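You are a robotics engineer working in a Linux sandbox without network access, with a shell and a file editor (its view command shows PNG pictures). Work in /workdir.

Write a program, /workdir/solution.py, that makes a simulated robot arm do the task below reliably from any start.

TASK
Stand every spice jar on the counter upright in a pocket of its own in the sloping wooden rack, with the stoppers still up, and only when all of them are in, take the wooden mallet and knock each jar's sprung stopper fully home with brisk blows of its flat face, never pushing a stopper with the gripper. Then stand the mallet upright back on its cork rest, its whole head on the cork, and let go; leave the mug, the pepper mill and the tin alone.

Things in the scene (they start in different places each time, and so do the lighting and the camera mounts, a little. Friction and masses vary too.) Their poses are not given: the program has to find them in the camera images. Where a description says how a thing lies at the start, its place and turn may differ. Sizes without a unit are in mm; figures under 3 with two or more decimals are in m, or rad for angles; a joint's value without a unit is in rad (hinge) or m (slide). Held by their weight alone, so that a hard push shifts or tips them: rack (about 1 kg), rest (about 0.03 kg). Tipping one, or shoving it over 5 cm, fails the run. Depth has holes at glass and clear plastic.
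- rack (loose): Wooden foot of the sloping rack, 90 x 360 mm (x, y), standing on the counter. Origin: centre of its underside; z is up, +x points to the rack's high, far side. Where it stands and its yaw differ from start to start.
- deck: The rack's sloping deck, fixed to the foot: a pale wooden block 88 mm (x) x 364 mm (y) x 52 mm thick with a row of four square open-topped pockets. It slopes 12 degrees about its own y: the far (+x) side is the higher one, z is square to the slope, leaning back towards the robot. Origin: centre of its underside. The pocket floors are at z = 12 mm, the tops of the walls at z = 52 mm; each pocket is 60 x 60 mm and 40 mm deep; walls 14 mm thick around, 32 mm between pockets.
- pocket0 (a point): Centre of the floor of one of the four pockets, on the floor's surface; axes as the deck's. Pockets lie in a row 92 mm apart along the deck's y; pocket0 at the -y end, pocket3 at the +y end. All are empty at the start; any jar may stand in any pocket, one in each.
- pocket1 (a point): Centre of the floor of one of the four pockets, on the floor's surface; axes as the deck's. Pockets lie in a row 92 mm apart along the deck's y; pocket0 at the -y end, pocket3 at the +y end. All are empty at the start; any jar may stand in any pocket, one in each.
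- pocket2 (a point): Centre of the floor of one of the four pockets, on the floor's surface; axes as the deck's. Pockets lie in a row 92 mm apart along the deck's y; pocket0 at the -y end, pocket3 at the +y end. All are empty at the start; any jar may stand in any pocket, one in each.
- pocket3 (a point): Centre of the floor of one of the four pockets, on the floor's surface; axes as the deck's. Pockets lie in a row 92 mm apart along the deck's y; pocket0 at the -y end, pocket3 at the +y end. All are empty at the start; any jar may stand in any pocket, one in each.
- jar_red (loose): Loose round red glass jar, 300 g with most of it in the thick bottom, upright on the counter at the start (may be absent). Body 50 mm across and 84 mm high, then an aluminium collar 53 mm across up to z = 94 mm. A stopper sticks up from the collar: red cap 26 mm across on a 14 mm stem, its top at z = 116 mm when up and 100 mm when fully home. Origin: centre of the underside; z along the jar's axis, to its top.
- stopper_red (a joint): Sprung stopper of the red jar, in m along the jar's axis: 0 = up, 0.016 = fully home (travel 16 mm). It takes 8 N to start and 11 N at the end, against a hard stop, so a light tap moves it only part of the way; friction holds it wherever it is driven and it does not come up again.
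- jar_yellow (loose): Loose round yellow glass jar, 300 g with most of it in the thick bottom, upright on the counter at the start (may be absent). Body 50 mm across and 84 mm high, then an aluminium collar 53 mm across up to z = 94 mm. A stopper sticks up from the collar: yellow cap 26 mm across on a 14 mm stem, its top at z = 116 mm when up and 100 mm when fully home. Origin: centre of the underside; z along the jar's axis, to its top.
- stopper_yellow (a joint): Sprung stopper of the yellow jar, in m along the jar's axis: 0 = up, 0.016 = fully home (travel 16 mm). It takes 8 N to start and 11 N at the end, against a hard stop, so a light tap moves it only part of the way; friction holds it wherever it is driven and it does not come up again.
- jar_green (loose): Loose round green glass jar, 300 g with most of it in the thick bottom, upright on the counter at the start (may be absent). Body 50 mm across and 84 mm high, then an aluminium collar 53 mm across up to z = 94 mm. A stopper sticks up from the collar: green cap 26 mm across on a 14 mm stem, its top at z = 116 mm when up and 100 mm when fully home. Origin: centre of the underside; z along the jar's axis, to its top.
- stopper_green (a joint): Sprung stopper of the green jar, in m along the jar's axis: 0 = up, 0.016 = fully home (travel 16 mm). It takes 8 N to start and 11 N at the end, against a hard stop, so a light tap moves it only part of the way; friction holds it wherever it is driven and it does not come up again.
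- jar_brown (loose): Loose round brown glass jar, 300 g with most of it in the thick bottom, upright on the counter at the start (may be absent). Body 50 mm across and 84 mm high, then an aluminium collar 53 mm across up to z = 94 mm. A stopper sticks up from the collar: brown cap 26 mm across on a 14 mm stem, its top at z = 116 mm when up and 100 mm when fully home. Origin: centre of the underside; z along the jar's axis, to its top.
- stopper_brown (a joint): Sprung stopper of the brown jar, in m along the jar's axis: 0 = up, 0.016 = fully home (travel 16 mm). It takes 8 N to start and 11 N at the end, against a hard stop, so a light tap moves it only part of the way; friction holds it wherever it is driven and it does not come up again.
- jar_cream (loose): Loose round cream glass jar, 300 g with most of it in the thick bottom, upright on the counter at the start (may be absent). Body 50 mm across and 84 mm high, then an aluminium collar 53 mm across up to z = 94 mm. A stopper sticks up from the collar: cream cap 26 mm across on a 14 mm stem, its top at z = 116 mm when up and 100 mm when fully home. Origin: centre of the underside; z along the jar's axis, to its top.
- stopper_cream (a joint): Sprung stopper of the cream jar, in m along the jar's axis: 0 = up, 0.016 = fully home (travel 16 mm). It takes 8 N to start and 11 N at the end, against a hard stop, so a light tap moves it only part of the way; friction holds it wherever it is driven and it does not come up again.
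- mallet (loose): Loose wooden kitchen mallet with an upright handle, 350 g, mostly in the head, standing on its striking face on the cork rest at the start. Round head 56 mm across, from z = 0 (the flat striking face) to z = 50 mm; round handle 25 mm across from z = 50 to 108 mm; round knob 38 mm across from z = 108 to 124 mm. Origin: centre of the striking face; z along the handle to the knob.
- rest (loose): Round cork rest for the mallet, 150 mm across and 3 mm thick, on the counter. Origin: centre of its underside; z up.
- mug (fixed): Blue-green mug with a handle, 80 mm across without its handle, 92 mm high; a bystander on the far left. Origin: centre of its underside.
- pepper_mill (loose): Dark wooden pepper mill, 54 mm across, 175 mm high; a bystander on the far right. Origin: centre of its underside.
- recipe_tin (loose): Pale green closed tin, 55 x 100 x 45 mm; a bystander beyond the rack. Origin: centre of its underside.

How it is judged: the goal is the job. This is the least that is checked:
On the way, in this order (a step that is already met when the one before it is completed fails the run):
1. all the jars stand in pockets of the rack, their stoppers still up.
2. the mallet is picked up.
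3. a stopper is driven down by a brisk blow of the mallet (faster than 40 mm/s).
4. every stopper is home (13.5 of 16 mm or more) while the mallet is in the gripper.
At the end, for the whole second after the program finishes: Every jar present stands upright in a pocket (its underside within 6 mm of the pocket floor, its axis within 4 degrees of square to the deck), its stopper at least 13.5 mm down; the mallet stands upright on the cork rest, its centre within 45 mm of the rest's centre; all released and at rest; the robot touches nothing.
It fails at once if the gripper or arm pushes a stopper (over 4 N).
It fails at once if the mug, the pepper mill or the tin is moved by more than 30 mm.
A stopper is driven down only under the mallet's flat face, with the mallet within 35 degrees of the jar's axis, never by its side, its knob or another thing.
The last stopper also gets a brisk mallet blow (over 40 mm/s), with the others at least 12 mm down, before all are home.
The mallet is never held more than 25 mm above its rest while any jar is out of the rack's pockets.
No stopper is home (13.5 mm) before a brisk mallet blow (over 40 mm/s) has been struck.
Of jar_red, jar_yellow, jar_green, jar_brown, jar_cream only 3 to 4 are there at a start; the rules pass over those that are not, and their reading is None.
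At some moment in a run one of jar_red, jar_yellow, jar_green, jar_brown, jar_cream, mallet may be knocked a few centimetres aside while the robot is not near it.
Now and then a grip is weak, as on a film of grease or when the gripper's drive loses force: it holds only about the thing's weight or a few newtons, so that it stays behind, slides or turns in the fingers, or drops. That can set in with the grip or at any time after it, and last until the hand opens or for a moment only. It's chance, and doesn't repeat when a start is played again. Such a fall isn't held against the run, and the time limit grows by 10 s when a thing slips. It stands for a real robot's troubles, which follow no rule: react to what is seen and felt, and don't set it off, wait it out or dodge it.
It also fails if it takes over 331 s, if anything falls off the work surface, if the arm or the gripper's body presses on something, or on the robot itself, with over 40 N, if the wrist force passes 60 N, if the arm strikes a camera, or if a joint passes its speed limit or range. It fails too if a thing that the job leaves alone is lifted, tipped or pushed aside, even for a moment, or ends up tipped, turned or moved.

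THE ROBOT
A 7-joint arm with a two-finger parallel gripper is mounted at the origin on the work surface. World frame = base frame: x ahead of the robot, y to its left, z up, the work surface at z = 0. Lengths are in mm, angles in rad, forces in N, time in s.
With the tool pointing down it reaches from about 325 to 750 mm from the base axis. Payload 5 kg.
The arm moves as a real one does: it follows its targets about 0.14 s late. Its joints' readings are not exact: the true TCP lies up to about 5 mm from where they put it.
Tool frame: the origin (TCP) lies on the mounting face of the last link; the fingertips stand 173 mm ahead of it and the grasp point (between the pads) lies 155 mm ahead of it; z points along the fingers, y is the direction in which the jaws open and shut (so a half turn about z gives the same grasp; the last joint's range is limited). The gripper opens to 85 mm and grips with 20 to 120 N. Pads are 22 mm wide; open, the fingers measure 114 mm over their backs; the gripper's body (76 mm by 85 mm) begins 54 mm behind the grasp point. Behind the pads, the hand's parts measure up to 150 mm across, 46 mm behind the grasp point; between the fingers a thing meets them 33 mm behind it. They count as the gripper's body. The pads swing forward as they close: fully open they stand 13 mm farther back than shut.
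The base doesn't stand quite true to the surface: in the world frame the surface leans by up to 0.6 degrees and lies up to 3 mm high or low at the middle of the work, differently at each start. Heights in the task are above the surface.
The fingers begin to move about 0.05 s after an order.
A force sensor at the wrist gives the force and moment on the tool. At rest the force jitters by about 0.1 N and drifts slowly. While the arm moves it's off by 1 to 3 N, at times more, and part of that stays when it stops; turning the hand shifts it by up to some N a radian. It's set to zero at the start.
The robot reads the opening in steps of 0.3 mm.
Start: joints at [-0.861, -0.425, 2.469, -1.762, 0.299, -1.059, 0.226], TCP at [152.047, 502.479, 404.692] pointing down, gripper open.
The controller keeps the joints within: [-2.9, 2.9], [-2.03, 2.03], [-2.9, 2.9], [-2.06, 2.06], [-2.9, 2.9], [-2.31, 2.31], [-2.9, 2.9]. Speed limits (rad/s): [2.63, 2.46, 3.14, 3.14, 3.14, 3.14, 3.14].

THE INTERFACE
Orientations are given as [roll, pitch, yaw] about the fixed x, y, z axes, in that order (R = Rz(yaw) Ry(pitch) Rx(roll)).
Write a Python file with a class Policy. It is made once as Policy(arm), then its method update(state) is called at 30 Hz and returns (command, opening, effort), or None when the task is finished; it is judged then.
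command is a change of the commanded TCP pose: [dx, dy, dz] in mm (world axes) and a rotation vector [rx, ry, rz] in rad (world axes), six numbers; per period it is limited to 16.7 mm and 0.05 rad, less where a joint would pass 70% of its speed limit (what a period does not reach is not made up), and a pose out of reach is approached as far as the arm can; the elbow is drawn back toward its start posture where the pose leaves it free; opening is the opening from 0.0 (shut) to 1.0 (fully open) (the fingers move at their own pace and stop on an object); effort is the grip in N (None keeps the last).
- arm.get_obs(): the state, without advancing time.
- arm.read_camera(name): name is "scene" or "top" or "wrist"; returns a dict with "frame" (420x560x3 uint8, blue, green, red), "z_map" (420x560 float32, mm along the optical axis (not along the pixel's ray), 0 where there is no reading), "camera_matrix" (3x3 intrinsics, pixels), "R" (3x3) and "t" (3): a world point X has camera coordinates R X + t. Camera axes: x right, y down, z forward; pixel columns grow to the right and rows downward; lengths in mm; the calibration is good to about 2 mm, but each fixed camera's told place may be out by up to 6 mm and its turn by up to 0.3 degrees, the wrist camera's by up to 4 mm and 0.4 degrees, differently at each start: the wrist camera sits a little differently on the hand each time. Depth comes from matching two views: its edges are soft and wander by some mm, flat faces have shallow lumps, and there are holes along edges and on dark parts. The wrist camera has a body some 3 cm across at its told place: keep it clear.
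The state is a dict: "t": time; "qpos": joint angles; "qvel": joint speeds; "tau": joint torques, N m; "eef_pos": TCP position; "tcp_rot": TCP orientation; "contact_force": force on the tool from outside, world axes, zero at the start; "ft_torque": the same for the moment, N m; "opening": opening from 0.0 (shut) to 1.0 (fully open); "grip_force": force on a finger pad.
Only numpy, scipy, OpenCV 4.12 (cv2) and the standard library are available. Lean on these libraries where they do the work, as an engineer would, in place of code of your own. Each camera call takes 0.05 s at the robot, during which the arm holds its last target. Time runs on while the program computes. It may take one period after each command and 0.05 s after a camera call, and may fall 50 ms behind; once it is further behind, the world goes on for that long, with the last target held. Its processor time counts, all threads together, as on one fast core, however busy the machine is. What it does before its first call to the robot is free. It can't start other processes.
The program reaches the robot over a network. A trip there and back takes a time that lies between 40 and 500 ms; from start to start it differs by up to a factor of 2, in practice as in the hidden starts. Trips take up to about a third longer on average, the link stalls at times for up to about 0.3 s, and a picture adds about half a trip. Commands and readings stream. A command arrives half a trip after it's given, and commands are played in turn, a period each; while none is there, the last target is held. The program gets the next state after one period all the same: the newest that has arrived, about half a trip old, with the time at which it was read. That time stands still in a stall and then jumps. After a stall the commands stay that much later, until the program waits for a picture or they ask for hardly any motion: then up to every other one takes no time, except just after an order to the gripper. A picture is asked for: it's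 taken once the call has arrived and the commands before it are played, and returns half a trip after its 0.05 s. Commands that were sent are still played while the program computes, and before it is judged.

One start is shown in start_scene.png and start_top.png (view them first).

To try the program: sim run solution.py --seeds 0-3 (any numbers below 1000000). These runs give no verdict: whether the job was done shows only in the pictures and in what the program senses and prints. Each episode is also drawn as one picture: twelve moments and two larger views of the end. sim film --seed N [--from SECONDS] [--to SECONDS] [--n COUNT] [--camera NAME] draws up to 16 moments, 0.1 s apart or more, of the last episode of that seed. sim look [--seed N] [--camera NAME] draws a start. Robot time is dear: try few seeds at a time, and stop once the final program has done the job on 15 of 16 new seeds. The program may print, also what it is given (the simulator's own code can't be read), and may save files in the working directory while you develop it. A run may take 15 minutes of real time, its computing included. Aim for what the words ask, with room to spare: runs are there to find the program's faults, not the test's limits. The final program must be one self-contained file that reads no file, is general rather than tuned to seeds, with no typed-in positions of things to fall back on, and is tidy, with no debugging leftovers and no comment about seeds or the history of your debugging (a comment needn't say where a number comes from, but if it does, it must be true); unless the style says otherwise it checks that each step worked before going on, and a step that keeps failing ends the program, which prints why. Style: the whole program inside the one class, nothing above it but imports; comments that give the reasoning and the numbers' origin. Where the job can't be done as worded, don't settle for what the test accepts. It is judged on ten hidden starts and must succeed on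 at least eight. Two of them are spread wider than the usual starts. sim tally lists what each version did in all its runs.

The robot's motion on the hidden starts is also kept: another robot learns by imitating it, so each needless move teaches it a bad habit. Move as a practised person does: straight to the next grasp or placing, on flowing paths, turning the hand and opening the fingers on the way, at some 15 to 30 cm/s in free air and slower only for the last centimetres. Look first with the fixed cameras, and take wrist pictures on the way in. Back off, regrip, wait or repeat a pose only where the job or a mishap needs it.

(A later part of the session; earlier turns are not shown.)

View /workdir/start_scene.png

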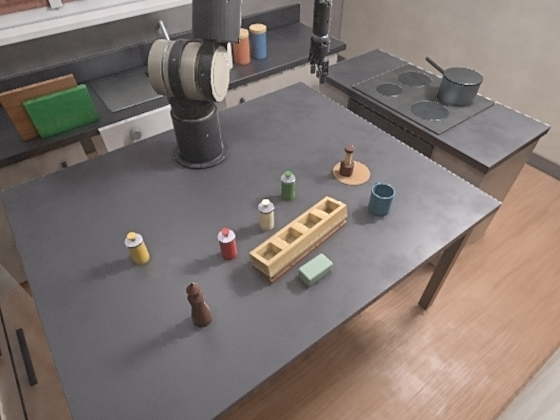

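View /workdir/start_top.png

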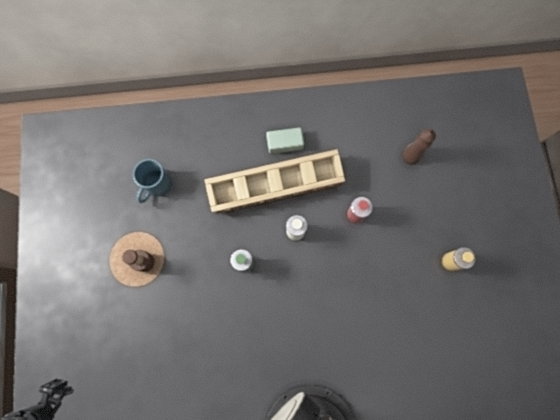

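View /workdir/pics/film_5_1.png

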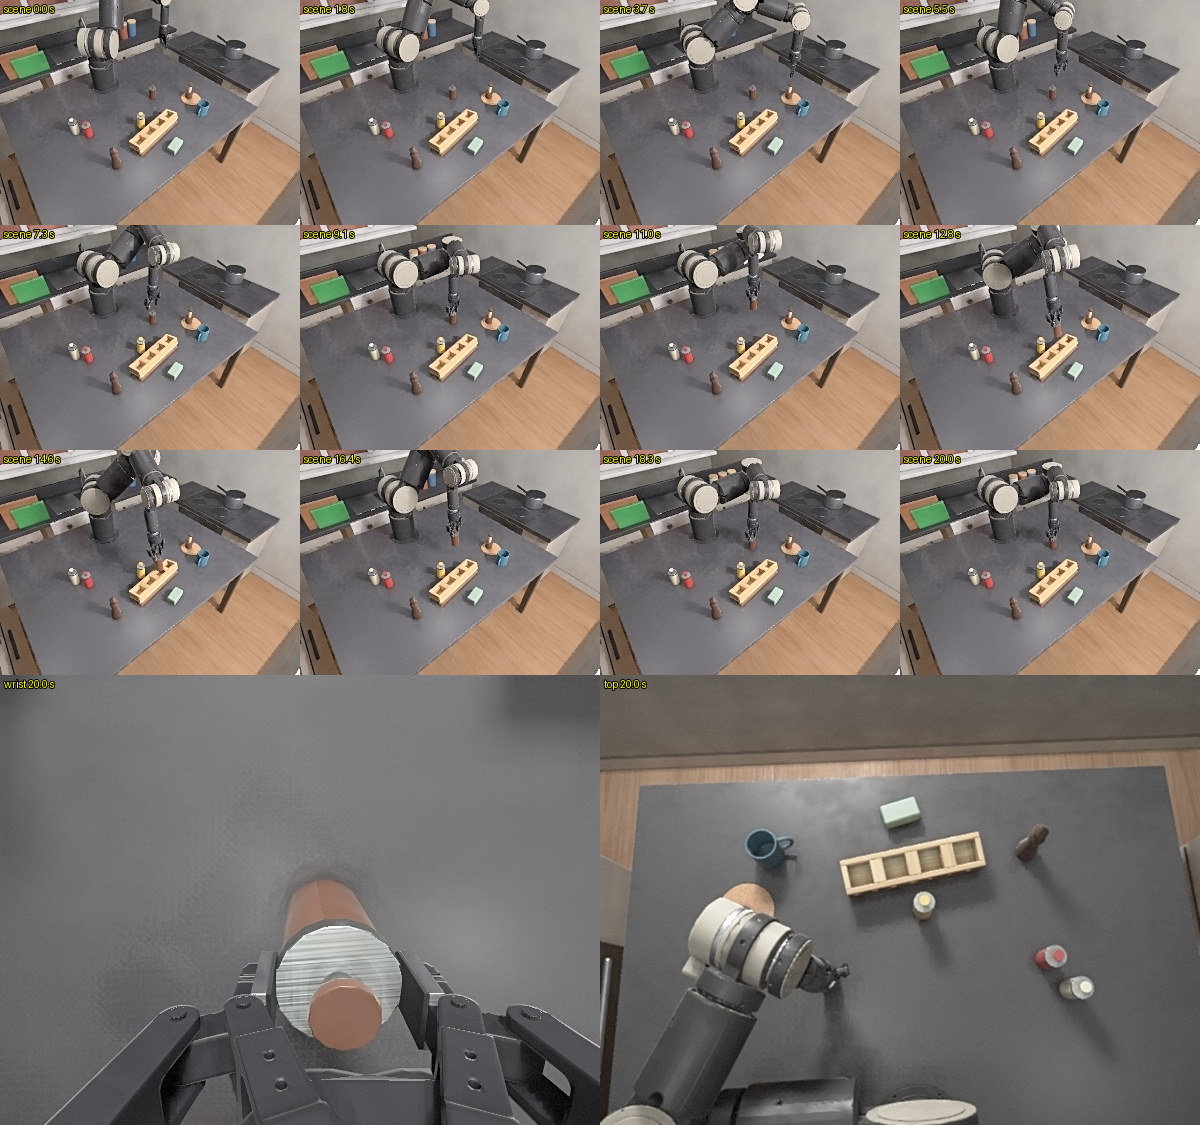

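```bash
cd /workdir; python3 - <<'E'
s=open('dev/explore.py').read()
s=s.replace("s.pics.append((n,k,s.arm.get_obs()));","pickle.dump(('pic',n,k,s.arm.get_obs()),s.f);s.f.flush();")
s=s.replace("s.log.append((s.tag,st,s.p.copy(),s.R.as_rotvec(),s.o))","pickle.dump(('st',s.tag,st,s.p.copy(),s.R.as_rotvec(),s.o),s.f);s.f.flush()")
s=s.replace("pickle.dump((s.log,s.pics),open('/workdir/data/ex.pkl','wb'));","")
s=s.replace("s.o=1.;","s.f=open('/workdir/data/ex.pkl','wb');s.o=1.;")
s=s.replace("top-14","top-19").replace("-f0<20","-f0<6").replace(".25",".1")
open('dev/explore.py','w').write(s)
E
sim run dev/explore.py --seeds 1
cat > dev/lib.py <<'E'
import pickle,numpy as np,cv2
np.set_printoptions(precision=2,suppress=True,linewidth=170)
def load(f):
    o=[];h=open(f,'rb')
    while 1:
        try:o.append(pickle.load(h))
        except Exception:break
    return [x[1:] for x in o if x[0]=='st'],[x[1:] for x in o if x[0]=='pic']
def cloud(k):
    z=k['z_map'];v,u=np.mgrid[:420,:560];K=k['camera_matrix']
    P=np.stack([(u-K[0,2])/K[0,0]*z,(v-K[1,2])/K[1,1]*z,z],-1)
    return (P-k['t'])@k['R']
def hm(k,lo=-10,hi=150):
    h=cv2.applyColorMap(np.clip((cloud(k)[...,2]-lo)*255/(hi-lo),0,255).astype('u1'),cv2.COLORMAP_TURBO);h[k['z_map']==0]=0;return h
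def sheet(ims,f,n=4):
    ims=list(ims)
    while len(ims)%n:ims.append(ims[0]*0)
    cv2.imwrite(f,np.vstack([np.hstack(ims[i:i+n]) for i in range(0,len(ims),n)]))
E
cd dev; python3 - <<'E'
from lib import *
L,P=load('../data/ex.pkl')
ims=[]
for n,k,o in P:
    if n in 'mal1 jar0 jar2 jar4 rack1 rack2 mal3 shut'.split(): ims+=[k['frame'],hm(k,-10,150 if n[:4]!='rack' else 260)]
sheet(ims,'../pics/a.png')
for tag,st,p,r,o in L:
    if tag in('close','press','mclose','lift'):print(tag,round(st['t'],3),p[2].round(2),st['eef_pos']-p,st['contact_force'],st['ft_torque'],round(st['opening']*85,1),round(st['grip_force'],1))
E
```

View /workdir/pics/a.png

```text
seed 1: stopped at 18.47 s: the force at the wrist passed 60 N (18.47 s, 0.28 s of it while the program computed)
  peaks (forces smoothed over 0.04 s; joint_speed as a share of its limit): {'wrist_N': 60.39, 'joint_speed': 0.63}
  printed:
    [array([546.81652268, -31.23202725]), array([ 400.31156708, -335.01079768]), array([374.415035  , 211.67139026]), array([ 325.45166982, -392.10197653])] [537.12199918 429.76747533] [661.02199037 -10.66407729] 0.19007040736524955
    [378.16291178 203.74521056] 117.93015795268374
seed 1 drawn, picture: /workdir/pics/film_6_1.png
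1 run
close 8.867 250.93 [ 0.1  -0.56 -0.74] [-0.64 -0.27 -0.01] [-0.02  0.02 -0.  ] 85.1 0.0
close 9.017 250.93 [-0.02  1.56  2.77] [-0.27  0.09 -0.03] [ 0.01  0.01 -0.01] 85.1 0.0
close 9.05 250.93 [-0.02  1.61  2.84] [-0.14  0.13  0.  ] [ 0.   -0.01 -0.01] 85.1 0.0
close 9.083 250.93 [-0.01  1.5   2.68] [-0.05 -0.02 -0.06] [ 0.01 -0.   -0.01] 84.5 0.0
close 9.117 250.93 [-0.02  1.34  2.32] [-0.37 -0.06  0.2 ] [-0.01 -0.    0.01] 80.6 0.0
close 9.15 250.93 [-0.02  1.1   1.87] [-0.15  0.03  0.32] [-0.03  0.01 -0.02] 76.1 0.0
close 9.183 250.93 [-0.01  0.82  1.37] [-0.09  0.09  0.17] [-0.01  0.02 -0.  ] 71.6 0.0
close 9.217 250.93 [-0.03  0.56  0.88] [-0.11  0.1   0.31] [-0.01  0.02 -0.  ] 67.1 0.0
close 9.25 250.93 [-0.02  0.33  0.47] [ 0.33 -0.99  2.2 ] [-0.48 -0.09 -0.01] 62.3 1.4
close 9.283 250.93 [-0.01  0.14  0.14] [-0.44  0.15 -0.3 ] [-0.01  0.02 -0.02] 57.5 0.0
close 9.317 250.93 [-0.02 -0.   -0.09] [ 0.46 -3.05  2.45] [-0.61 -0.13 -0.01] 52.7 1.4
close 9.35 250.93 [-0.04  0.02 -0.01] [-2.09  5.66 58.03] [1.26 0.4  0.01] 50.9 51.7
close 9.383 250.93 [-0.03  0.05  0.24] [-5.3   1.09 32.19] [0.32 0.88 0.02] 50.6 56.4
close 9.417 250.93 [-0.02  0.07  0.37] [-3.68 -0.39 18.19] [-0.08  0.64  0.04] 50.3 59.0
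close 9.45 250.93 [-0.04  0.06  0.4 ] [-2.57 -1.61 15.22] [-0.3   0.42  0.02] 50.3 59.4
close 9.483 250.93 [-0.03  0.08  0.43] [-1.6  -2.01 12.09] [-0.44  0.25  0.  ] 50.3 60.0
close 9.517 250.93 [-0.03  0.08  0.45] [-0.98 -1.96  9.95] [-0.41  0.13  0.02] 50.3 60.4
close 9.55 250.93 [-0.03  0.08  0.47] [-0.64 -1.79  8.76] [-0.4   0.09 -0.  ] 50.3 60.6
close 9.583 250.93 [-0.02  0.08  0.47] [-0.75 -1.88  8.59] [-0.37  0.08 -0.01] 50.3 60.6
close 9.617 250.93 [-0.03  0.07  0.47] [-0.63 -1.75  8.66] [-0.42  0.06 -0.01] 50.3 60.6
close 9.65 250.93 [-0.02  0.09  0.47] [-0.61 -1.88  8.63] [-0.38  0.07  0.  ] 50.3 60.6
close 9.683 250.93 [-0.03  0.1   0.47] [-0.73 -1.8   8.59] [-0.35  0.09  0.01] 50.3 60.6
close 9.717 250.93 [-0.04  0.08  0.46] [-0.57 -1.9   8.64] [-0.4   0.07 -0.  ] 50.3 60.6
close 9.75 250.93 [-0.03  0.09  0.47] [-0.64 -1.89  8.73] [-0.39  0.06 -0.01] 50.3 60.6
close 9.783 250.93 [-0.02  0.09  0.46] [-0.53 -1.87  8.55] [-0.39  0.07 -0.03] 50.3 60.6
close 9.817 250.93 [-0.03  0.09  0.47] [-0.66 -1.8   8.62] [-0.38  0.08  0.  ] 50.3 60.6
close 9.85 250.93 [-0.04  0.11  0.46] [-0.78 -1.8   8.69] [-0.38  0.08  0.02] 50.3 60.6
close 9.883 250.93 [-0.03  0.1   0.47] [-0.64 -1.84  8.69] [-0.38  0.05 -0.01] 50.3 60.6
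close 9.917 250.93 [-0.04  0.1   0.46] [-0.71 -1.97  8.6 ] [-0.39  0.08 -0.02] 50.3 60.6
close 9.95 250.93 [-0.02  0.09  0.46] [-0.77 -1.83  8.65] [-0.38  0.08 -0.01] 50.3 60.6
lift 9.983 251.34 [-0.01  0.1   0.06] [-0.64 -1.71  8.69] [-0.37  0.09  0.  ] 50.3 60.6
lift 10.133 252.55 [-0.04  0.08 -1.14] [-0.81 -1.82  8.68] [-0.38  0.07  0.01] 50.3 60.6
lift 10.167 254.49 [-0.03  0.09 -3.08] [-0.7  -1.79  8.8 ] [-0.39  0.07  0.02] 50.3 60.6
lift 10.2 257.12 [-0.02  0.09 -5.73] [-0.61 -1.93  8.68] [-0.37  0.06  0.02] 50.3 60.6
lift 10.233 260.38 [-0.04  0.09 -8.99] [-0.63 -2.14  8.13] [-0.43  0.06  0.01] 50.3 60.7
lift 10.267 264.23 [ -0.05   0.1  -12.77] [ 0.34 -0.39  0.77] [-0.12 -0.06  0.01] 50.3 61.9
lift 10.3 268.6 [ -0.13  -0.04 -16.81] [ 0.34  0.2  -4.06] [ 0.04 -0.02  0.01] 50.3 62.8
lift 10.333 273.44 [ -0.33  -0.21 -20.76] [ 0.11 -0.09 -4.42] [ 0.   -0.01  0.01] 50.3 62.8
lift 10.367 278.71 [ -0.54  -0.36 -24.44] [-0.36 -0.3  -4.2 ] [-0.02  0.05  0.02] 50.3 62.8
lift 10.4 284.34 [ -0.62  -0.4  -27.73] [-0.29 -0.15 -4.58] [-0.03  0.08 -0.  ] 50.3 62.8
lift 10.433 290.3 [ -0.59  -0.31 -30.58] [-0.35 -0.04 -3.78] [-0.02  0.02  0.01] 50.3 62.8
lift 10.467 296.51 [ -0.51  -0.13 -32.97] [-0.06 -0.2  -4.29] [-0.02  0.01  0.01] 50.3 62.8
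lift 10.5 302.94 [ -0.42   0.09 -34.97] [ 0.32 -0.07 -4.47] [0.01 0.01 0.02] 50.3 62.8
lift 10.533 309.53 [ -0.35   0.27 -36.58] [-0.27 -0.3  -4.43] [-0.02  0.   -0.  ] 50.3 62.8
lift 10.567 316.22 [ -0.31   0.49 -37.91] [-0.22  0.2  -4.59] [ 0.    0.01 -0.01] 50.3 62.8
lift 10.6 322.97 [ -0.28   0.63 -38.94] [ 0.78  0.14 -4.06] [ 0.   -0.    0.01] 50.3 62.8
lift 10.633 329.71 [ -0.25   0.74 -39.71] [-0.01 -0.09 -4.47] [ 0.01 -0.01 -0.  ] 50.3 62.8
lift 10.667 336.4 [ -0.25   0.82 -40.2 ] [-0.74  0.1  -3.71] [-0.    0.02  0.  ] 50.3 62.8
lift 10.7 342.99 [ -0.23   0.89 -40.37] [-0.45 -0.18 -3.12] [ 0.    0.03 -0.01] 50.3 62.8
lift 10.733 349.42 [ -0.21   0.9  -40.25] [-0.65 -0.05 -3.93] [ 0.01  0.02 -0.  ] 50.3 62.8
lift 10.767 355.63 [ -0.19   0.92 -39.81] [-0.93  0.58 -3.86] [ 0.01  0.01 -0.02] 50.3 62.8
lift 10.8 361.59 [ -0.16   0.92 -39.07] [-0.98  0.96 -3.86] [-0.01  0.01  0.01] 50.3 62.8
lift 10.833 367.22 [ -0.14   0.92 -37.98] [-1.22  1.12 -3.15] [0.01 0.01 0.01] 50.3 62.8
lift 10.867 372.49 [ -0.15   0.93 -36.59] [-1.3   0.18 -3.22] [-0.01  0.02  0.  ] 50.3 62.8
lift 10.9 377.33 [ -0.13   0.88 -34.86] [-0.29  0.43 -2.72] [-0.03  0.02 -0.02] 50.3 62.8
lift 10.933 381.7 [ -0.11   0.87 -32.79] [-0.05  0.37 -2.51] [-0.01  0.01 -0.  ] 50.3 62.8
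lift 10.967 385.55 [ -0.11   0.85 -30.41] [-0.23  0.32 -2.15] [-0.01  0.01  0.  ] 50.3 62.8
lift 11.0 388.81 [ -0.11   0.79 -27.68] [-0.31 -0.7  -2.9 ] [-0.02  0.02  0.02] 50.3 62.8
lift 11.033 391.44 [ -0.11   0.76 -24.62] [-0.8  -0.33 -2.41] [-0.    0.03  0.01] 50.3 62.8
lift 11.067 393.38 [ -0.13   0.69 -21.22] [-1.11  0.18 -2.42] [-0.03  0.01  0.01] 50.3 62.8
lift 11.1 394.59 [ -0.11   0.64 -17.51] [-0.59 -0.02 -2.56] [-0.03  0.01  0.02] 50.3 62.8
lift 11.133 395.0 [ -0.09   0.55 -13.54] [-0.37  0.26 -2.92] [-0.01  0.02  0.  ] 50.3 62.8
```

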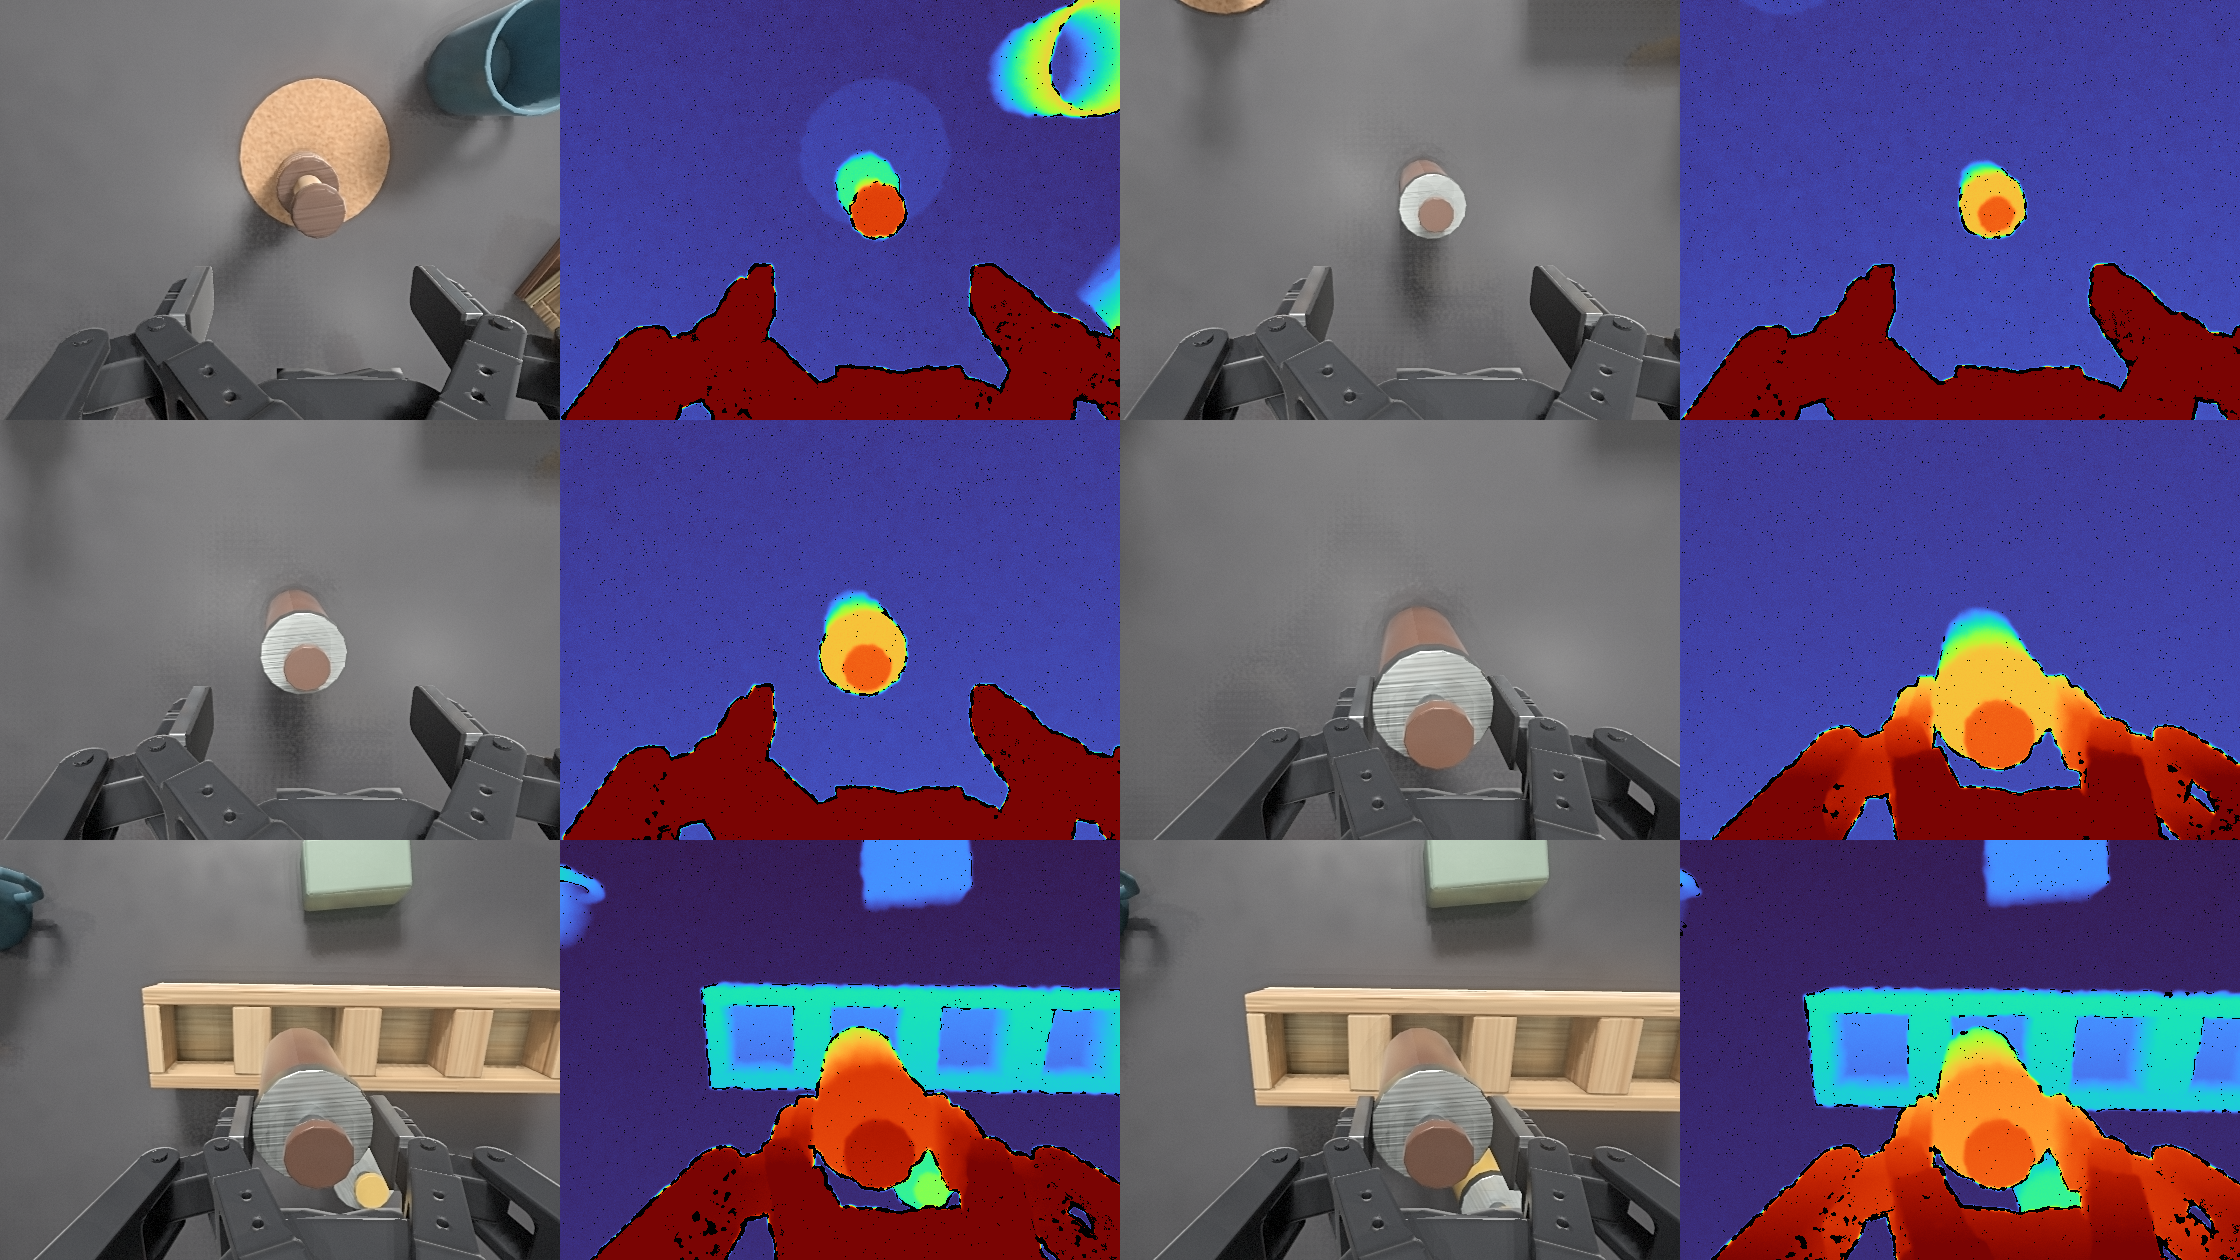

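```bash
cd /workdir/dev; python3 - <<'E'
from lib import *
L,P=load('../data/ex.pkl')
for tag,st,p,r,o in L:
    t=st['t']
    if 6.5<t<9.1 or t>17.2:print(tag,round(st['t'],3),p,st['eef_pos']-p,st['contact_force'],st['qpos'])
for n,k,o in P: print(n,o['t'],-k['R'].T@k['t'],o['eef_pos'])
E
```

```text
 6.525 [374.42 211.67 375.  ] [ 0.18 -0.24  1.33] [-0.04 -0.13  0.03] [-1.25 -0.6   1.89 -2.06  0.71 -1.    0.08]
 6.558 [374.42 211.67 375.  ] [ 0.15 -0.23  1.12] [-0.12  0.23  0.1 ] [-1.25 -0.6   1.89 -2.06  0.71 -1.    0.08]
 6.592 [374.42 211.67 375.  ] [ 0.12 -0.18  0.89] [-0.22  0.1  -0.07] [-1.25 -0.6   1.89 -2.06  0.71 -1.    0.08]
 6.625 [374.48 211.54 373.99] [0.01 0.02 1.63] [-0.02  0.23 -0.  ] [-1.25 -0.61  1.89 -2.06  0.71 -1.    0.08]
 6.817 [374.65 211.17 371.18] [-0.21  0.46  3.73] [-0.22  0.12 -0.08] [-1.25 -0.61  1.89 -2.06  0.71 -1.    0.08]
 6.85 [374.92 210.6  366.89] [-0.45  1.    8.05] [-0.22  0.15  0.04] [-1.25 -0.61  1.89 -2.06  0.71 -1.    0.08]
 6.883 [375.26 209.88 361.45] [-0.81  1.73 13.49] [-0.04 -0.03  0.1 ] [-1.25 -0.61  1.89 -2.06  0.71 -1.    0.08]
 6.917 [375.65 209.06 355.2 ] [-1.33  2.79 19.6 ] [-0.44 -0.07  0.25] [-1.25 -0.61  1.89 -2.06  0.71 -1.    0.07]
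 6.95 [376.07 208.16 348.45] [-2.08  4.22 25.77] [-0.68 -0.02  0.82] [-1.25 -0.62  1.89 -2.06  0.72 -1.    0.06]
 6.983 [376.5  207.25 341.55] [-2.98  5.88 31.42] [-0.35 -0.16  0.75] [-1.26 -0.62  1.89 -2.06  0.73 -1.    0.05]
 7.017 [376.93 206.36 334.8 ] [-3.9   7.47 36.03] [-0.45  0.05  0.83] [-1.26 -0.63  1.89 -2.06  0.75 -1.    0.03]
 7.05 [377.32 205.53 328.55] [-4.65  8.71 39.2 ] [0.01 0.46 0.53] [-1.28 -0.65  1.89 -2.06  0.78 -1.   -0.  ]
 7.083 [377.66 204.82 323.11] [-5.1   9.39 40.61] [-0.71  0.74  1.27] [-1.29 -0.67  1.89 -2.06  0.82 -1.01 -0.04]
 7.117 [377.92 204.25 318.82] [-5.21  9.45 39.96] [-1.24  1.74  1.32] [-1.31 -0.71  1.88 -2.06  0.86 -1.01 -0.08]
 7.15 [378.1  203.88 316.01] [-4.93  8.82 37.03] [-0.8   1.8   0.74] [-1.32 -0.74  1.88 -2.06  0.9  -1.02 -0.12]
 7.183 [378.16 203.75 315.  ] [-4.27  7.5  31.73] [-1.28  0.9  -0.2 ] [-1.34 -0.79  1.87 -2.06  0.95 -1.03 -0.16]
 7.217 [378.16 203.75 315.  ] [-3.34  5.7  25.09] [-0.27  0.76 -0.53] [-1.36 -0.83  1.87 -2.06  0.99 -1.05 -0.2 ]
 7.25 [378.16 203.75 315.  ] [-2.27  3.67 18.48] [-0.46  0.06 -0.57] [-1.38 -0.88  1.86 -2.06  1.03 -1.06 -0.24]
 7.283 [378.16 203.75 315.  ] [-1.12  1.43 12.25] [-0.25 -1.03 -1.16] [-1.4  -0.92  1.85 -2.06  1.06 -1.07 -0.27]
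 7.317 [378.16 203.75 315.  ] [ 0.02 -0.83  6.8 ] [-0.6  -0.9  -0.93] [-1.41 -0.96  1.85 -2.06  1.09 -1.08 -0.3 ]
 7.35 [378.16 203.75 315.  ] [ 1.05 -2.8   2.43] [-0.96 -1.09 -0.76] [-1.42 -0.99  1.84 -2.06  1.11 -1.09 -0.32]
 7.383 [378.16 203.75 315.  ] [ 1.73 -4.17 -0.76] [-0.37 -1.13 -0.91] [-1.42 -1.01  1.84 -2.06  1.12 -1.1  -0.33]
 7.417 [378.16 203.75 315.  ] [ 1.99 -4.68 -2.79] [-0.02 -1.02 -1.09] [-1.43 -1.03  1.84 -2.06  1.13 -1.1  -0.34]
 7.45 [378.16 203.75 315.  ] [ 1.84 -4.34 -3.72] [ 0.12 -0.67 -0.49] [-1.43 -1.03  1.84 -2.06  1.13 -1.1  -0.34]
 7.483 [378.16 203.75 315.  ] [ 1.44 -3.38 -3.65] [-0.15 -0.47 -0.45] [-1.43 -1.03  1.84 -2.06  1.14 -1.1  -0.35]
 7.517 [378.16 203.75 314.76] [ 0.94 -2.12 -2.56] [-0.51 -0.23 -0.17] [-1.43 -1.02  1.84 -2.06  1.14 -1.1  -0.35]
 7.667 [378.16 203.75 314.07] [-0.55  2.12  4.41] [-0.45 -0.41  0.34] [-1.42 -0.98  1.83 -2.06  1.14 -1.11 -0.35]
 7.7 [378.16 203.75 312.95] [-0.61  2.34  6.17] [-0.32  0.11  0.52] [-1.42 -0.98  1.83 -2.06  1.14 -1.11 -0.35]
 7.733 [378.16 203.75 311.45] [-0.63  2.36  7.88] [-0.22  0.23  0.64] [-1.42 -0.98  1.83 -2.06  1.14 -1.11 -0.36]
 7.767 [378.16 203.75 309.6 ] [-0.67  2.38  9.49] [-0.15 -0.13  0.74] [-1.42 -0.98  1.83 -2.06  1.14 -1.11 -0.36]
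 7.8 [378.16 203.75 307.43] [-0.74  2.43 11.03] [-0.47 -0.1   0.95] [-1.42 -0.98  1.83 -2.06  1.15 -1.11 -0.36]
 7.833 [378.16 203.75 304.99] [-0.84  2.52 12.49] [-0.67  0.3   0.67] [-1.42 -0.99  1.83 -2.06  1.15 -1.11 -0.36]
 7.867 [378.16 203.75 302.3 ] [-0.97  2.6  13.87] [-0.53  0.14  0.16] [-1.42 -1.    1.83 -2.06  1.16 -1.11 -0.37]
 7.9 [378.16 203.75 299.4 ] [-1.06  2.64 15.19] [-0.46  0.08  0.35] [-1.43 -1.01  1.83 -2.06  1.16 -1.12 -0.37]
 7.933 [378.16 203.75 296.32] [-1.08  2.57 16.45] [-0.35 -0.22  0.57] [-1.43 -1.02  1.83 -2.06  1.17 -1.12 -0.38]
 7.967 [378.16 203.75 293.1 ] [-1.07  2.44 17.6 ] [0.17 0.2  0.4 ] [-1.43 -1.04  1.82 -2.06  1.19 -1.13 -0.39]
 8.0 [378.16 203.75 289.78] [-1.01  2.3  18.67] [-0.49  0.29  0.63] [-1.44 -1.05  1.82 -2.06  1.2  -1.14 -0.4 ]
 8.033 [378.16 203.75 286.39] [-0.99  2.14 19.59] [-0.64  0.46  0.24] [-1.44 -1.07  1.81 -2.06  1.22 -1.15 -0.42]
 8.067 [378.16 203.75 282.97] [-0.98  1.99 20.37] [-0.9   0.91  0.15] [-1.45 -1.09  1.81 -2.06  1.23 -1.16 -0.43]
 8.1 [378.16 203.75 279.54] [-0.98  1.87 20.98] [-0.68  0.16  0.49] [-1.45 -1.11  1.8  -2.06  1.25 -1.18 -0.45]
 8.133 [378.16 203.75 276.15] [-0.96  1.75 21.42] [-0.01  0.23  0.22] [-1.46 -1.14  1.79 -2.06  1.27 -1.19 -0.47]
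 8.167 [378.16 203.75 272.83] [-0.96  1.65 21.62] [-0.04 -0.17  0.07] [-1.47 -1.16  1.78 -2.06  1.3  -1.21 -0.48]
 8.2 [378.16 203.75 269.61] [-0.91  1.52 21.61] [-0.22  0.87 -0.21] [-1.47 -1.19  1.77 -2.06  1.32 -1.23 -0.5 ]
 8.233 [378.16 203.75 266.53] [-0.89  1.4  21.34] [-0.54  0.53 -0.3 ] [-1.48 -1.22  1.76 -2.06  1.34 -1.25 -0.52]
 8.267 [378.16 203.75 263.63] [-0.83  1.28 20.83] [-0.67  0.06  0.02] [-1.49 -1.25  1.75 -2.06  1.36 -1.27 -0.54]
 8.3 [378.16 203.75 260.94] [-0.76  1.09 20.06] [-0.75  0.65  0.64] [-1.49 -1.28  1.74 -2.06  1.39 -1.29 -0.55]
 8.333 [378.16 203.75 258.5 ] [-0.71  0.88 18.99] [-0.57 -0.04  0.1 ] [-1.5  -1.31  1.72 -2.06  1.41 -1.32 -0.57]
 8.367 [378.16 203.75 256.33] [-0.58  0.64 17.67] [-0.7   0.17  0.51] [-1.51 -1.34  1.71 -2.06  1.43 -1.34 -0.58]
 8.4 [378.16 203.75 254.48] [-0.47  0.35 16.1 ] [0.13 0.1  0.32] [-1.51 -1.37  1.7  -2.06  1.45 -1.37 -0.6 ]
 8.433 [378.16 203.75 252.98] [-0.35  0.04 14.23] [-0.14  0.31 -0.1 ] [-1.52 -1.4   1.68 -2.06  1.47 -1.39 -0.61]
 8.467 [378.16 203.75 251.86] [-0.2  -0.31 12.11] [-0.16  0.11 -0.33] [-1.53 -1.43  1.67 -2.06  1.49 -1.41 -0.62]
 8.5 [378.16 203.75 251.17] [-0.05 -0.69  9.75] [-0.11  0.1  -0.31] [-1.53 -1.46  1.66 -2.06  1.51 -1.44 -0.63]
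 8.533 [378.16 203.75 250.93] [ 0.1  -1.08  7.16] [-0.66  0.19 -0.25] [-1.54 -1.49  1.65 -2.06  1.52 -1.46 -0.64]
 8.567 [378.16 203.75 250.93] [ 0.24 -1.49  4.59] [-0.35  0.17 -0.49] [-1.54 -1.51  1.64 -2.06  1.54 -1.47 -0.65]
 8.6 [378.16 203.75 250.93] [ 0.37 -1.91  2.32] [-0.59  0.74 -0.64] [-1.55 -1.53  1.63 -2.06  1.55 -1.49 -0.65]
 8.633 [378.16 203.75 250.93] [ 0.51 -2.31  0.41] [-0.43  0.36 -0.16] [-1.55 -1.54  1.62 -2.06  1.56 -1.5  -0.66]
 8.667 [378.16 203.75 250.93] [ 0.63 -2.69 -1.09] [-0.56  0.17 -0.45] [-1.55 -1.56  1.62 -2.06  1.56 -1.51 -0.66]
 8.7 [378.16 203.75 250.93] [ 0.7  -2.98 -2.15] [-0.22 -0.23 -0.56] [-1.55 -1.57  1.61 -2.06  1.57 -1.52 -0.66]
 8.733 [378.16 203.75 250.93] [ 0.69 -3.   -2.73] [ 0.04 -0.39 -0.59] [-1.56 -1.57  1.61 -2.06  1.57 -1.52 -0.66]
 8.767 [378.16 203.75 250.93] [ 0.57 -2.68 -2.82] [ 0.07 -0.33 -0.42] [-1.56 -1.57  1.61 -2.06  1.57 -1.53 -0.67]
 8.8 [378.16 203.75 250.93] [ 0.37 -2.06 -2.45] [-0.28 -0.16 -0.39] [-1.56 -1.57  1.61 -2.06  1.57 -1.53 -0.67]
 8.833 [378.16 203.75 250.93] [ 0.21 -1.32 -1.71] [-0.18 -0.3  -0.05] [-1.56 -1.57  1.61 -2.06  1.58 -1.53 -0.67]
close 8.867 [378.16 203.75 250.93] [ 0.1  -0.56 -0.74] [-0.64 -0.27 -0.01] [-1.56 -1.56  1.61 -2.06  1.58 -1.53 -0.67]
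close 9.017 [378.16 203.75 250.93] [-0.02  1.56  2.77] [-0.27  0.09 -0.03] [-1.56 -1.54  1.61 -2.06  1.58 -1.53 -0.67]
close 9.05 [378.16 203.75 250.93] [-0.02  1.61  2.84] [-0.14  0.13  0.  ] [-1.56 -1.54  1.61 -2.06  1.58 -1.53 -0.67]
close 9.083 [378.16 203.75 250.93] [-0.01  1.5   2.68] [-0.05 -0.02 -0.06] [-1.56 -1.55  1.61 -2.06  1.58 -1.53 -0.67]
carry 17.233 [378.16 203.75 395.  ] [ 5.58 -3.43 -1.25] [-0.47  0.18 -3.66] [-1.29 -0.67  1.8  -2.01  0.75 -1.08 -0.03]
carry 17.267 [378.16 203.75 394.57] [ 4.06 -2.29 -0.41] [-0.64 -0.21 -3.77] [-1.28 -0.67  1.79 -2.01  0.76 -1.09 -0.03]
carry 17.3 [378.16 203.75 393.31] [ 2.85 -1.39  1.17] [-0.48  0.07 -3.64] [-1.28 -0.67  1.79 -2.01  0.76 -1.09 -0.03]
carry 17.333 [378.16 203.75 391.29] [ 1.89 -0.75  3.43] [-0.72 -0.03 -4.05] [-1.27 -0.68  1.79 -2.01  0.76 -1.09 -0.03]
carry 17.367 [378.16 203.75 388.56] [ 1.21 -0.3   6.33] [-0.37 -0.1  -3.84] [-1.27 -0.68  1.79 -2.01  0.76 -1.09 -0.03]
carry 17.4 [378.16 203.75 385.17] [ 0.77 -0.02  9.74] [-0.44 -0.1  -3.36] [-1.27 -0.68  1.79 -2.01  0.76 -1.1  -0.03]
carry 17.433 [378.16 203.75 381.19] [ 0.51  0.09 13.5 ] [-0.06  0.13 -3.2 ] [-1.27 -0.68  1.79 -2.02  0.76 -1.1  -0.02]
carry 17.467 [378.16 203.75 376.67] [ 0.2   0.09 17.43] [-0.12 -0.01 -2.85] [-1.27 -0.68  1.79 -2.02  0.76 -1.09 -0.03]
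carry 17.5 [378.16 203.75 371.66] [ 0.03  0.12 21.3 ] [-0.37 -0.04 -2.83] [-1.27 -0.68  1.79 -2.02  0.77 -1.09 -0.03]
carry 17.533 [378.16 203.75 366.23] [ 0.02  0.21 24.92] [ 0.03  0.28 -2.68] [-1.27 -0.68  1.79 -2.02  0.77 -1.09 -0.03]
carry 17.567 [378.16 203.75 360.43] [-0.01  0.38 28.19] [-0.23  0.18 -2.73] [-1.28 -0.68  1.8  -2.02  0.78 -1.08 -0.04]
carry 17.6 [378.16 203.75 354.32] [-0.08  0.53 31.09] [-0.31  0.09 -2.44] [-1.28 -0.69  1.81 -2.03  0.79 -1.08 -0.04]
carry 17.633 [378.16 203.75 347.95] [-0.23  0.74 33.63] [-0.55 -0.16 -2.96] [-1.29 -0.7   1.82 -2.03  0.8  -1.07 -0.05]
carry 17.667 [378.16 203.75 341.38] [-0.43  0.93 35.88] [-0.39 -0.24 -2.9 ] [-1.3  -0.7   1.83 -2.04  0.81 -1.06 -0.06]
carry 17.7 [378.16 203.75 334.67] [-0.63  1.14 37.88] [ 0.16  0.87 -3.48] [-1.31 -0.72  1.83 -2.04  0.83 -1.06 -0.08]
carry 17.733 [378.16 203.75 327.88] [-0.87  1.35 39.62] [ 0.17  0.69 -3.03] [-1.32 -0.73  1.84 -2.05  0.85 -1.05 -0.09]
carry 17.767 [378.16 203.75 321.05] [-1.13  1.57 41.09] [-0.86  0.06 -2.99] [-1.33 -0.75  1.85 -2.05  0.88 -1.05 -0.12]
carry 17.8 [378.16 203.75 314.26] [-1.27  1.77 42.29] [-0.71  0.15 -3.19] [-1.34 -0.77  1.85 -2.05  0.91 -1.05 -0.14]
carry 17.833 [378.16 203.75 307.55] [-1.23  1.84 43.15] [-0.16  0.7  -3.13] [-1.35 -0.8   1.86 -2.05  0.94 -1.05 -0.18]
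carry 17.867 [378.16 203.75 300.98] [-1.29  1.82 43.58] [ 0.91  0.31 -2.63] [-1.37 -0.83  1.85 -2.06  0.98 -1.06 -0.21]
carry 17.9 [378.16 203.75 294.61] [-1.4   1.74 43.51] [ 0.23  0.79 -2.97] [-1.38 -0.87  1.85 -2.06  1.02 -1.07 -0.24]
carry 17.933 [378.16 203.75 288.5 ] [-1.51  1.55 42.93] [-0.15  1.18 -3.31] [-1.4  -0.91  1.85 -2.06  1.06 -1.08 -0.28]
carry 17.967 [378.16 203.75 282.7 ] [-1.51  1.25 41.92] [ 0.18  0.5  -3.43] [-1.41 -0.95  1.84 -2.06  1.1  -1.1  -0.32]
carry 18.0 [378.16 203.75 277.27] [-1.45  0.87 40.46] [-0.31  0.17 -3.3 ] [-1.43 -1.    1.83 -2.06  1.15 -1.12 -0.36]
carry 18.033 [378.16 203.75 272.26] [-1.37  0.48 38.58] [-0.13  0.71 -3.6 ] [-1.44 -1.04  1.82 -2.06  1.19 -1.15 -0.4 ]
carry 18.067 [378.16 203.75 267.74] [-1.25  0.05 36.28] [ 0.29  0.74 -2.98] [-1.45 -1.09  1.8  -2.06  1.24 -1.18 -0.43]
carry 18.1 [378.16 203.75 263.76] [-1.13 -0.34 33.6 ] [ 0.42  0.06 -3.56] [-1.47 -1.15  1.79 -2.06  1.28 -1.21 -0.47]
carry 18.133 [378.16 203.75 260.37] [-0.97 -0.77 30.53] [-0.29  0.71 -3.77] [-1.48 -1.2   1.77 -2.06  1.32 -1.24 -0.5 ]
carry 18.167 [378.16 203.75 257.64] [-0.74 -1.21 27.07] [-0.74  0.19 -3.63] [-1.49 -1.25  1.75 -2.06  1.36 -1.27 -0.53]
carry 18.2 [378.16 203.75 255.62] [-0.48 -1.71 23.2 ] [ 0.2   0.25 -3.47] [-1.5  -1.3   1.73 -2.06  1.39 -1.31 -0.55]
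carry 18.233 [378.16 203.75 254.36] [-0.18 -2.23 18.91] [-0.44  0.44 -3.51] [-1.51 -1.35  1.71 -2.06  1.43 -1.34 -0.58]
carry 18.267 [378.16 203.75 253.93] [ 0.19 -2.9  14.17] [ 0.1   0.41 -3.64] [-1.52 -1.39  1.69 -2.06  1.45 -1.38 -0.6 ]
carry 18.3 [378.16 203.75 253.93] [ 0.54 -3.59  9.45] [ 0.09  0.66 -4.11] [-1.53 -1.43  1.68 -2.06  1.48 -1.41 -0.61]
carry 18.333 [378.16 203.75 253.93] [ 0.92 -4.36  5.27] [ 0.64  0.32 -4.31] [-1.54 -1.47  1.66 -2.06  1.5  -1.43 -0.63]
carry 18.367 [378.16 203.75 253.93] [ 1.25 -5.19  1.66] [ 0.22 -0.18 -4.53] [-1.54 -1.5   1.65 -2.06  1.52 -1.46 -0.64]
carry 18.4 [378.16 203.75 253.93] [ 1.56 -5.96 -1.24] [ 0.5  -0.5  -4.48] [-1.55 -1.52  1.64 -2.06  1.53 -1.47 -0.64]
carry 18.433 [378.16 203.75 253.93] [ 1.72 -6.82 -3.08] [-2.67 -7.32 72.22] [-1.55 -1.54  1.63 -2.06  1.54 -1.48 -0.65]
top 0.0917 [ 300.9    30.9  1220.37] [152.02 502.35 404.44]
mal0 3.3583 [578.38 488.6  334.49] [536.37 429.6  364.69]
mal1 3.975 [580.4  488.92 335.44] [537.   429.79 365.32]
jar0 6.125 [442.44 248.06 344.93] [375.36 213.63 374.06]
jar1 6.7333 [440.43 243.51 345.39] [374.44 211.66 375.  ]
jar2 7.6333 [444.54 234.71 283.74] [377.76 205.38 317.37]
jar3 8.9833 [444.15 235.95 221.6 ] [378.14 205.1  253.35]
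jar4 10.1 [444.15 235.65 221.48] [378.12 203.86 251.4 ]
rack0 13.3417 [657.68  55.2  356.21] [588.74  21.61 370.71]
rack1 13.9583 [660.73  55.75 356.78] [590.11  22.87 371.58]
rack2 14.875 [667.91  57.67 323.74] [597.28  24.57 337.62]
top2 14.9833 [ 300.9    30.9  1220.37] [597.16  24.31 337.04]
scene2 15.1 [1271.74 -543.66  978.55] [597.3   23.84 336.7 ]
```

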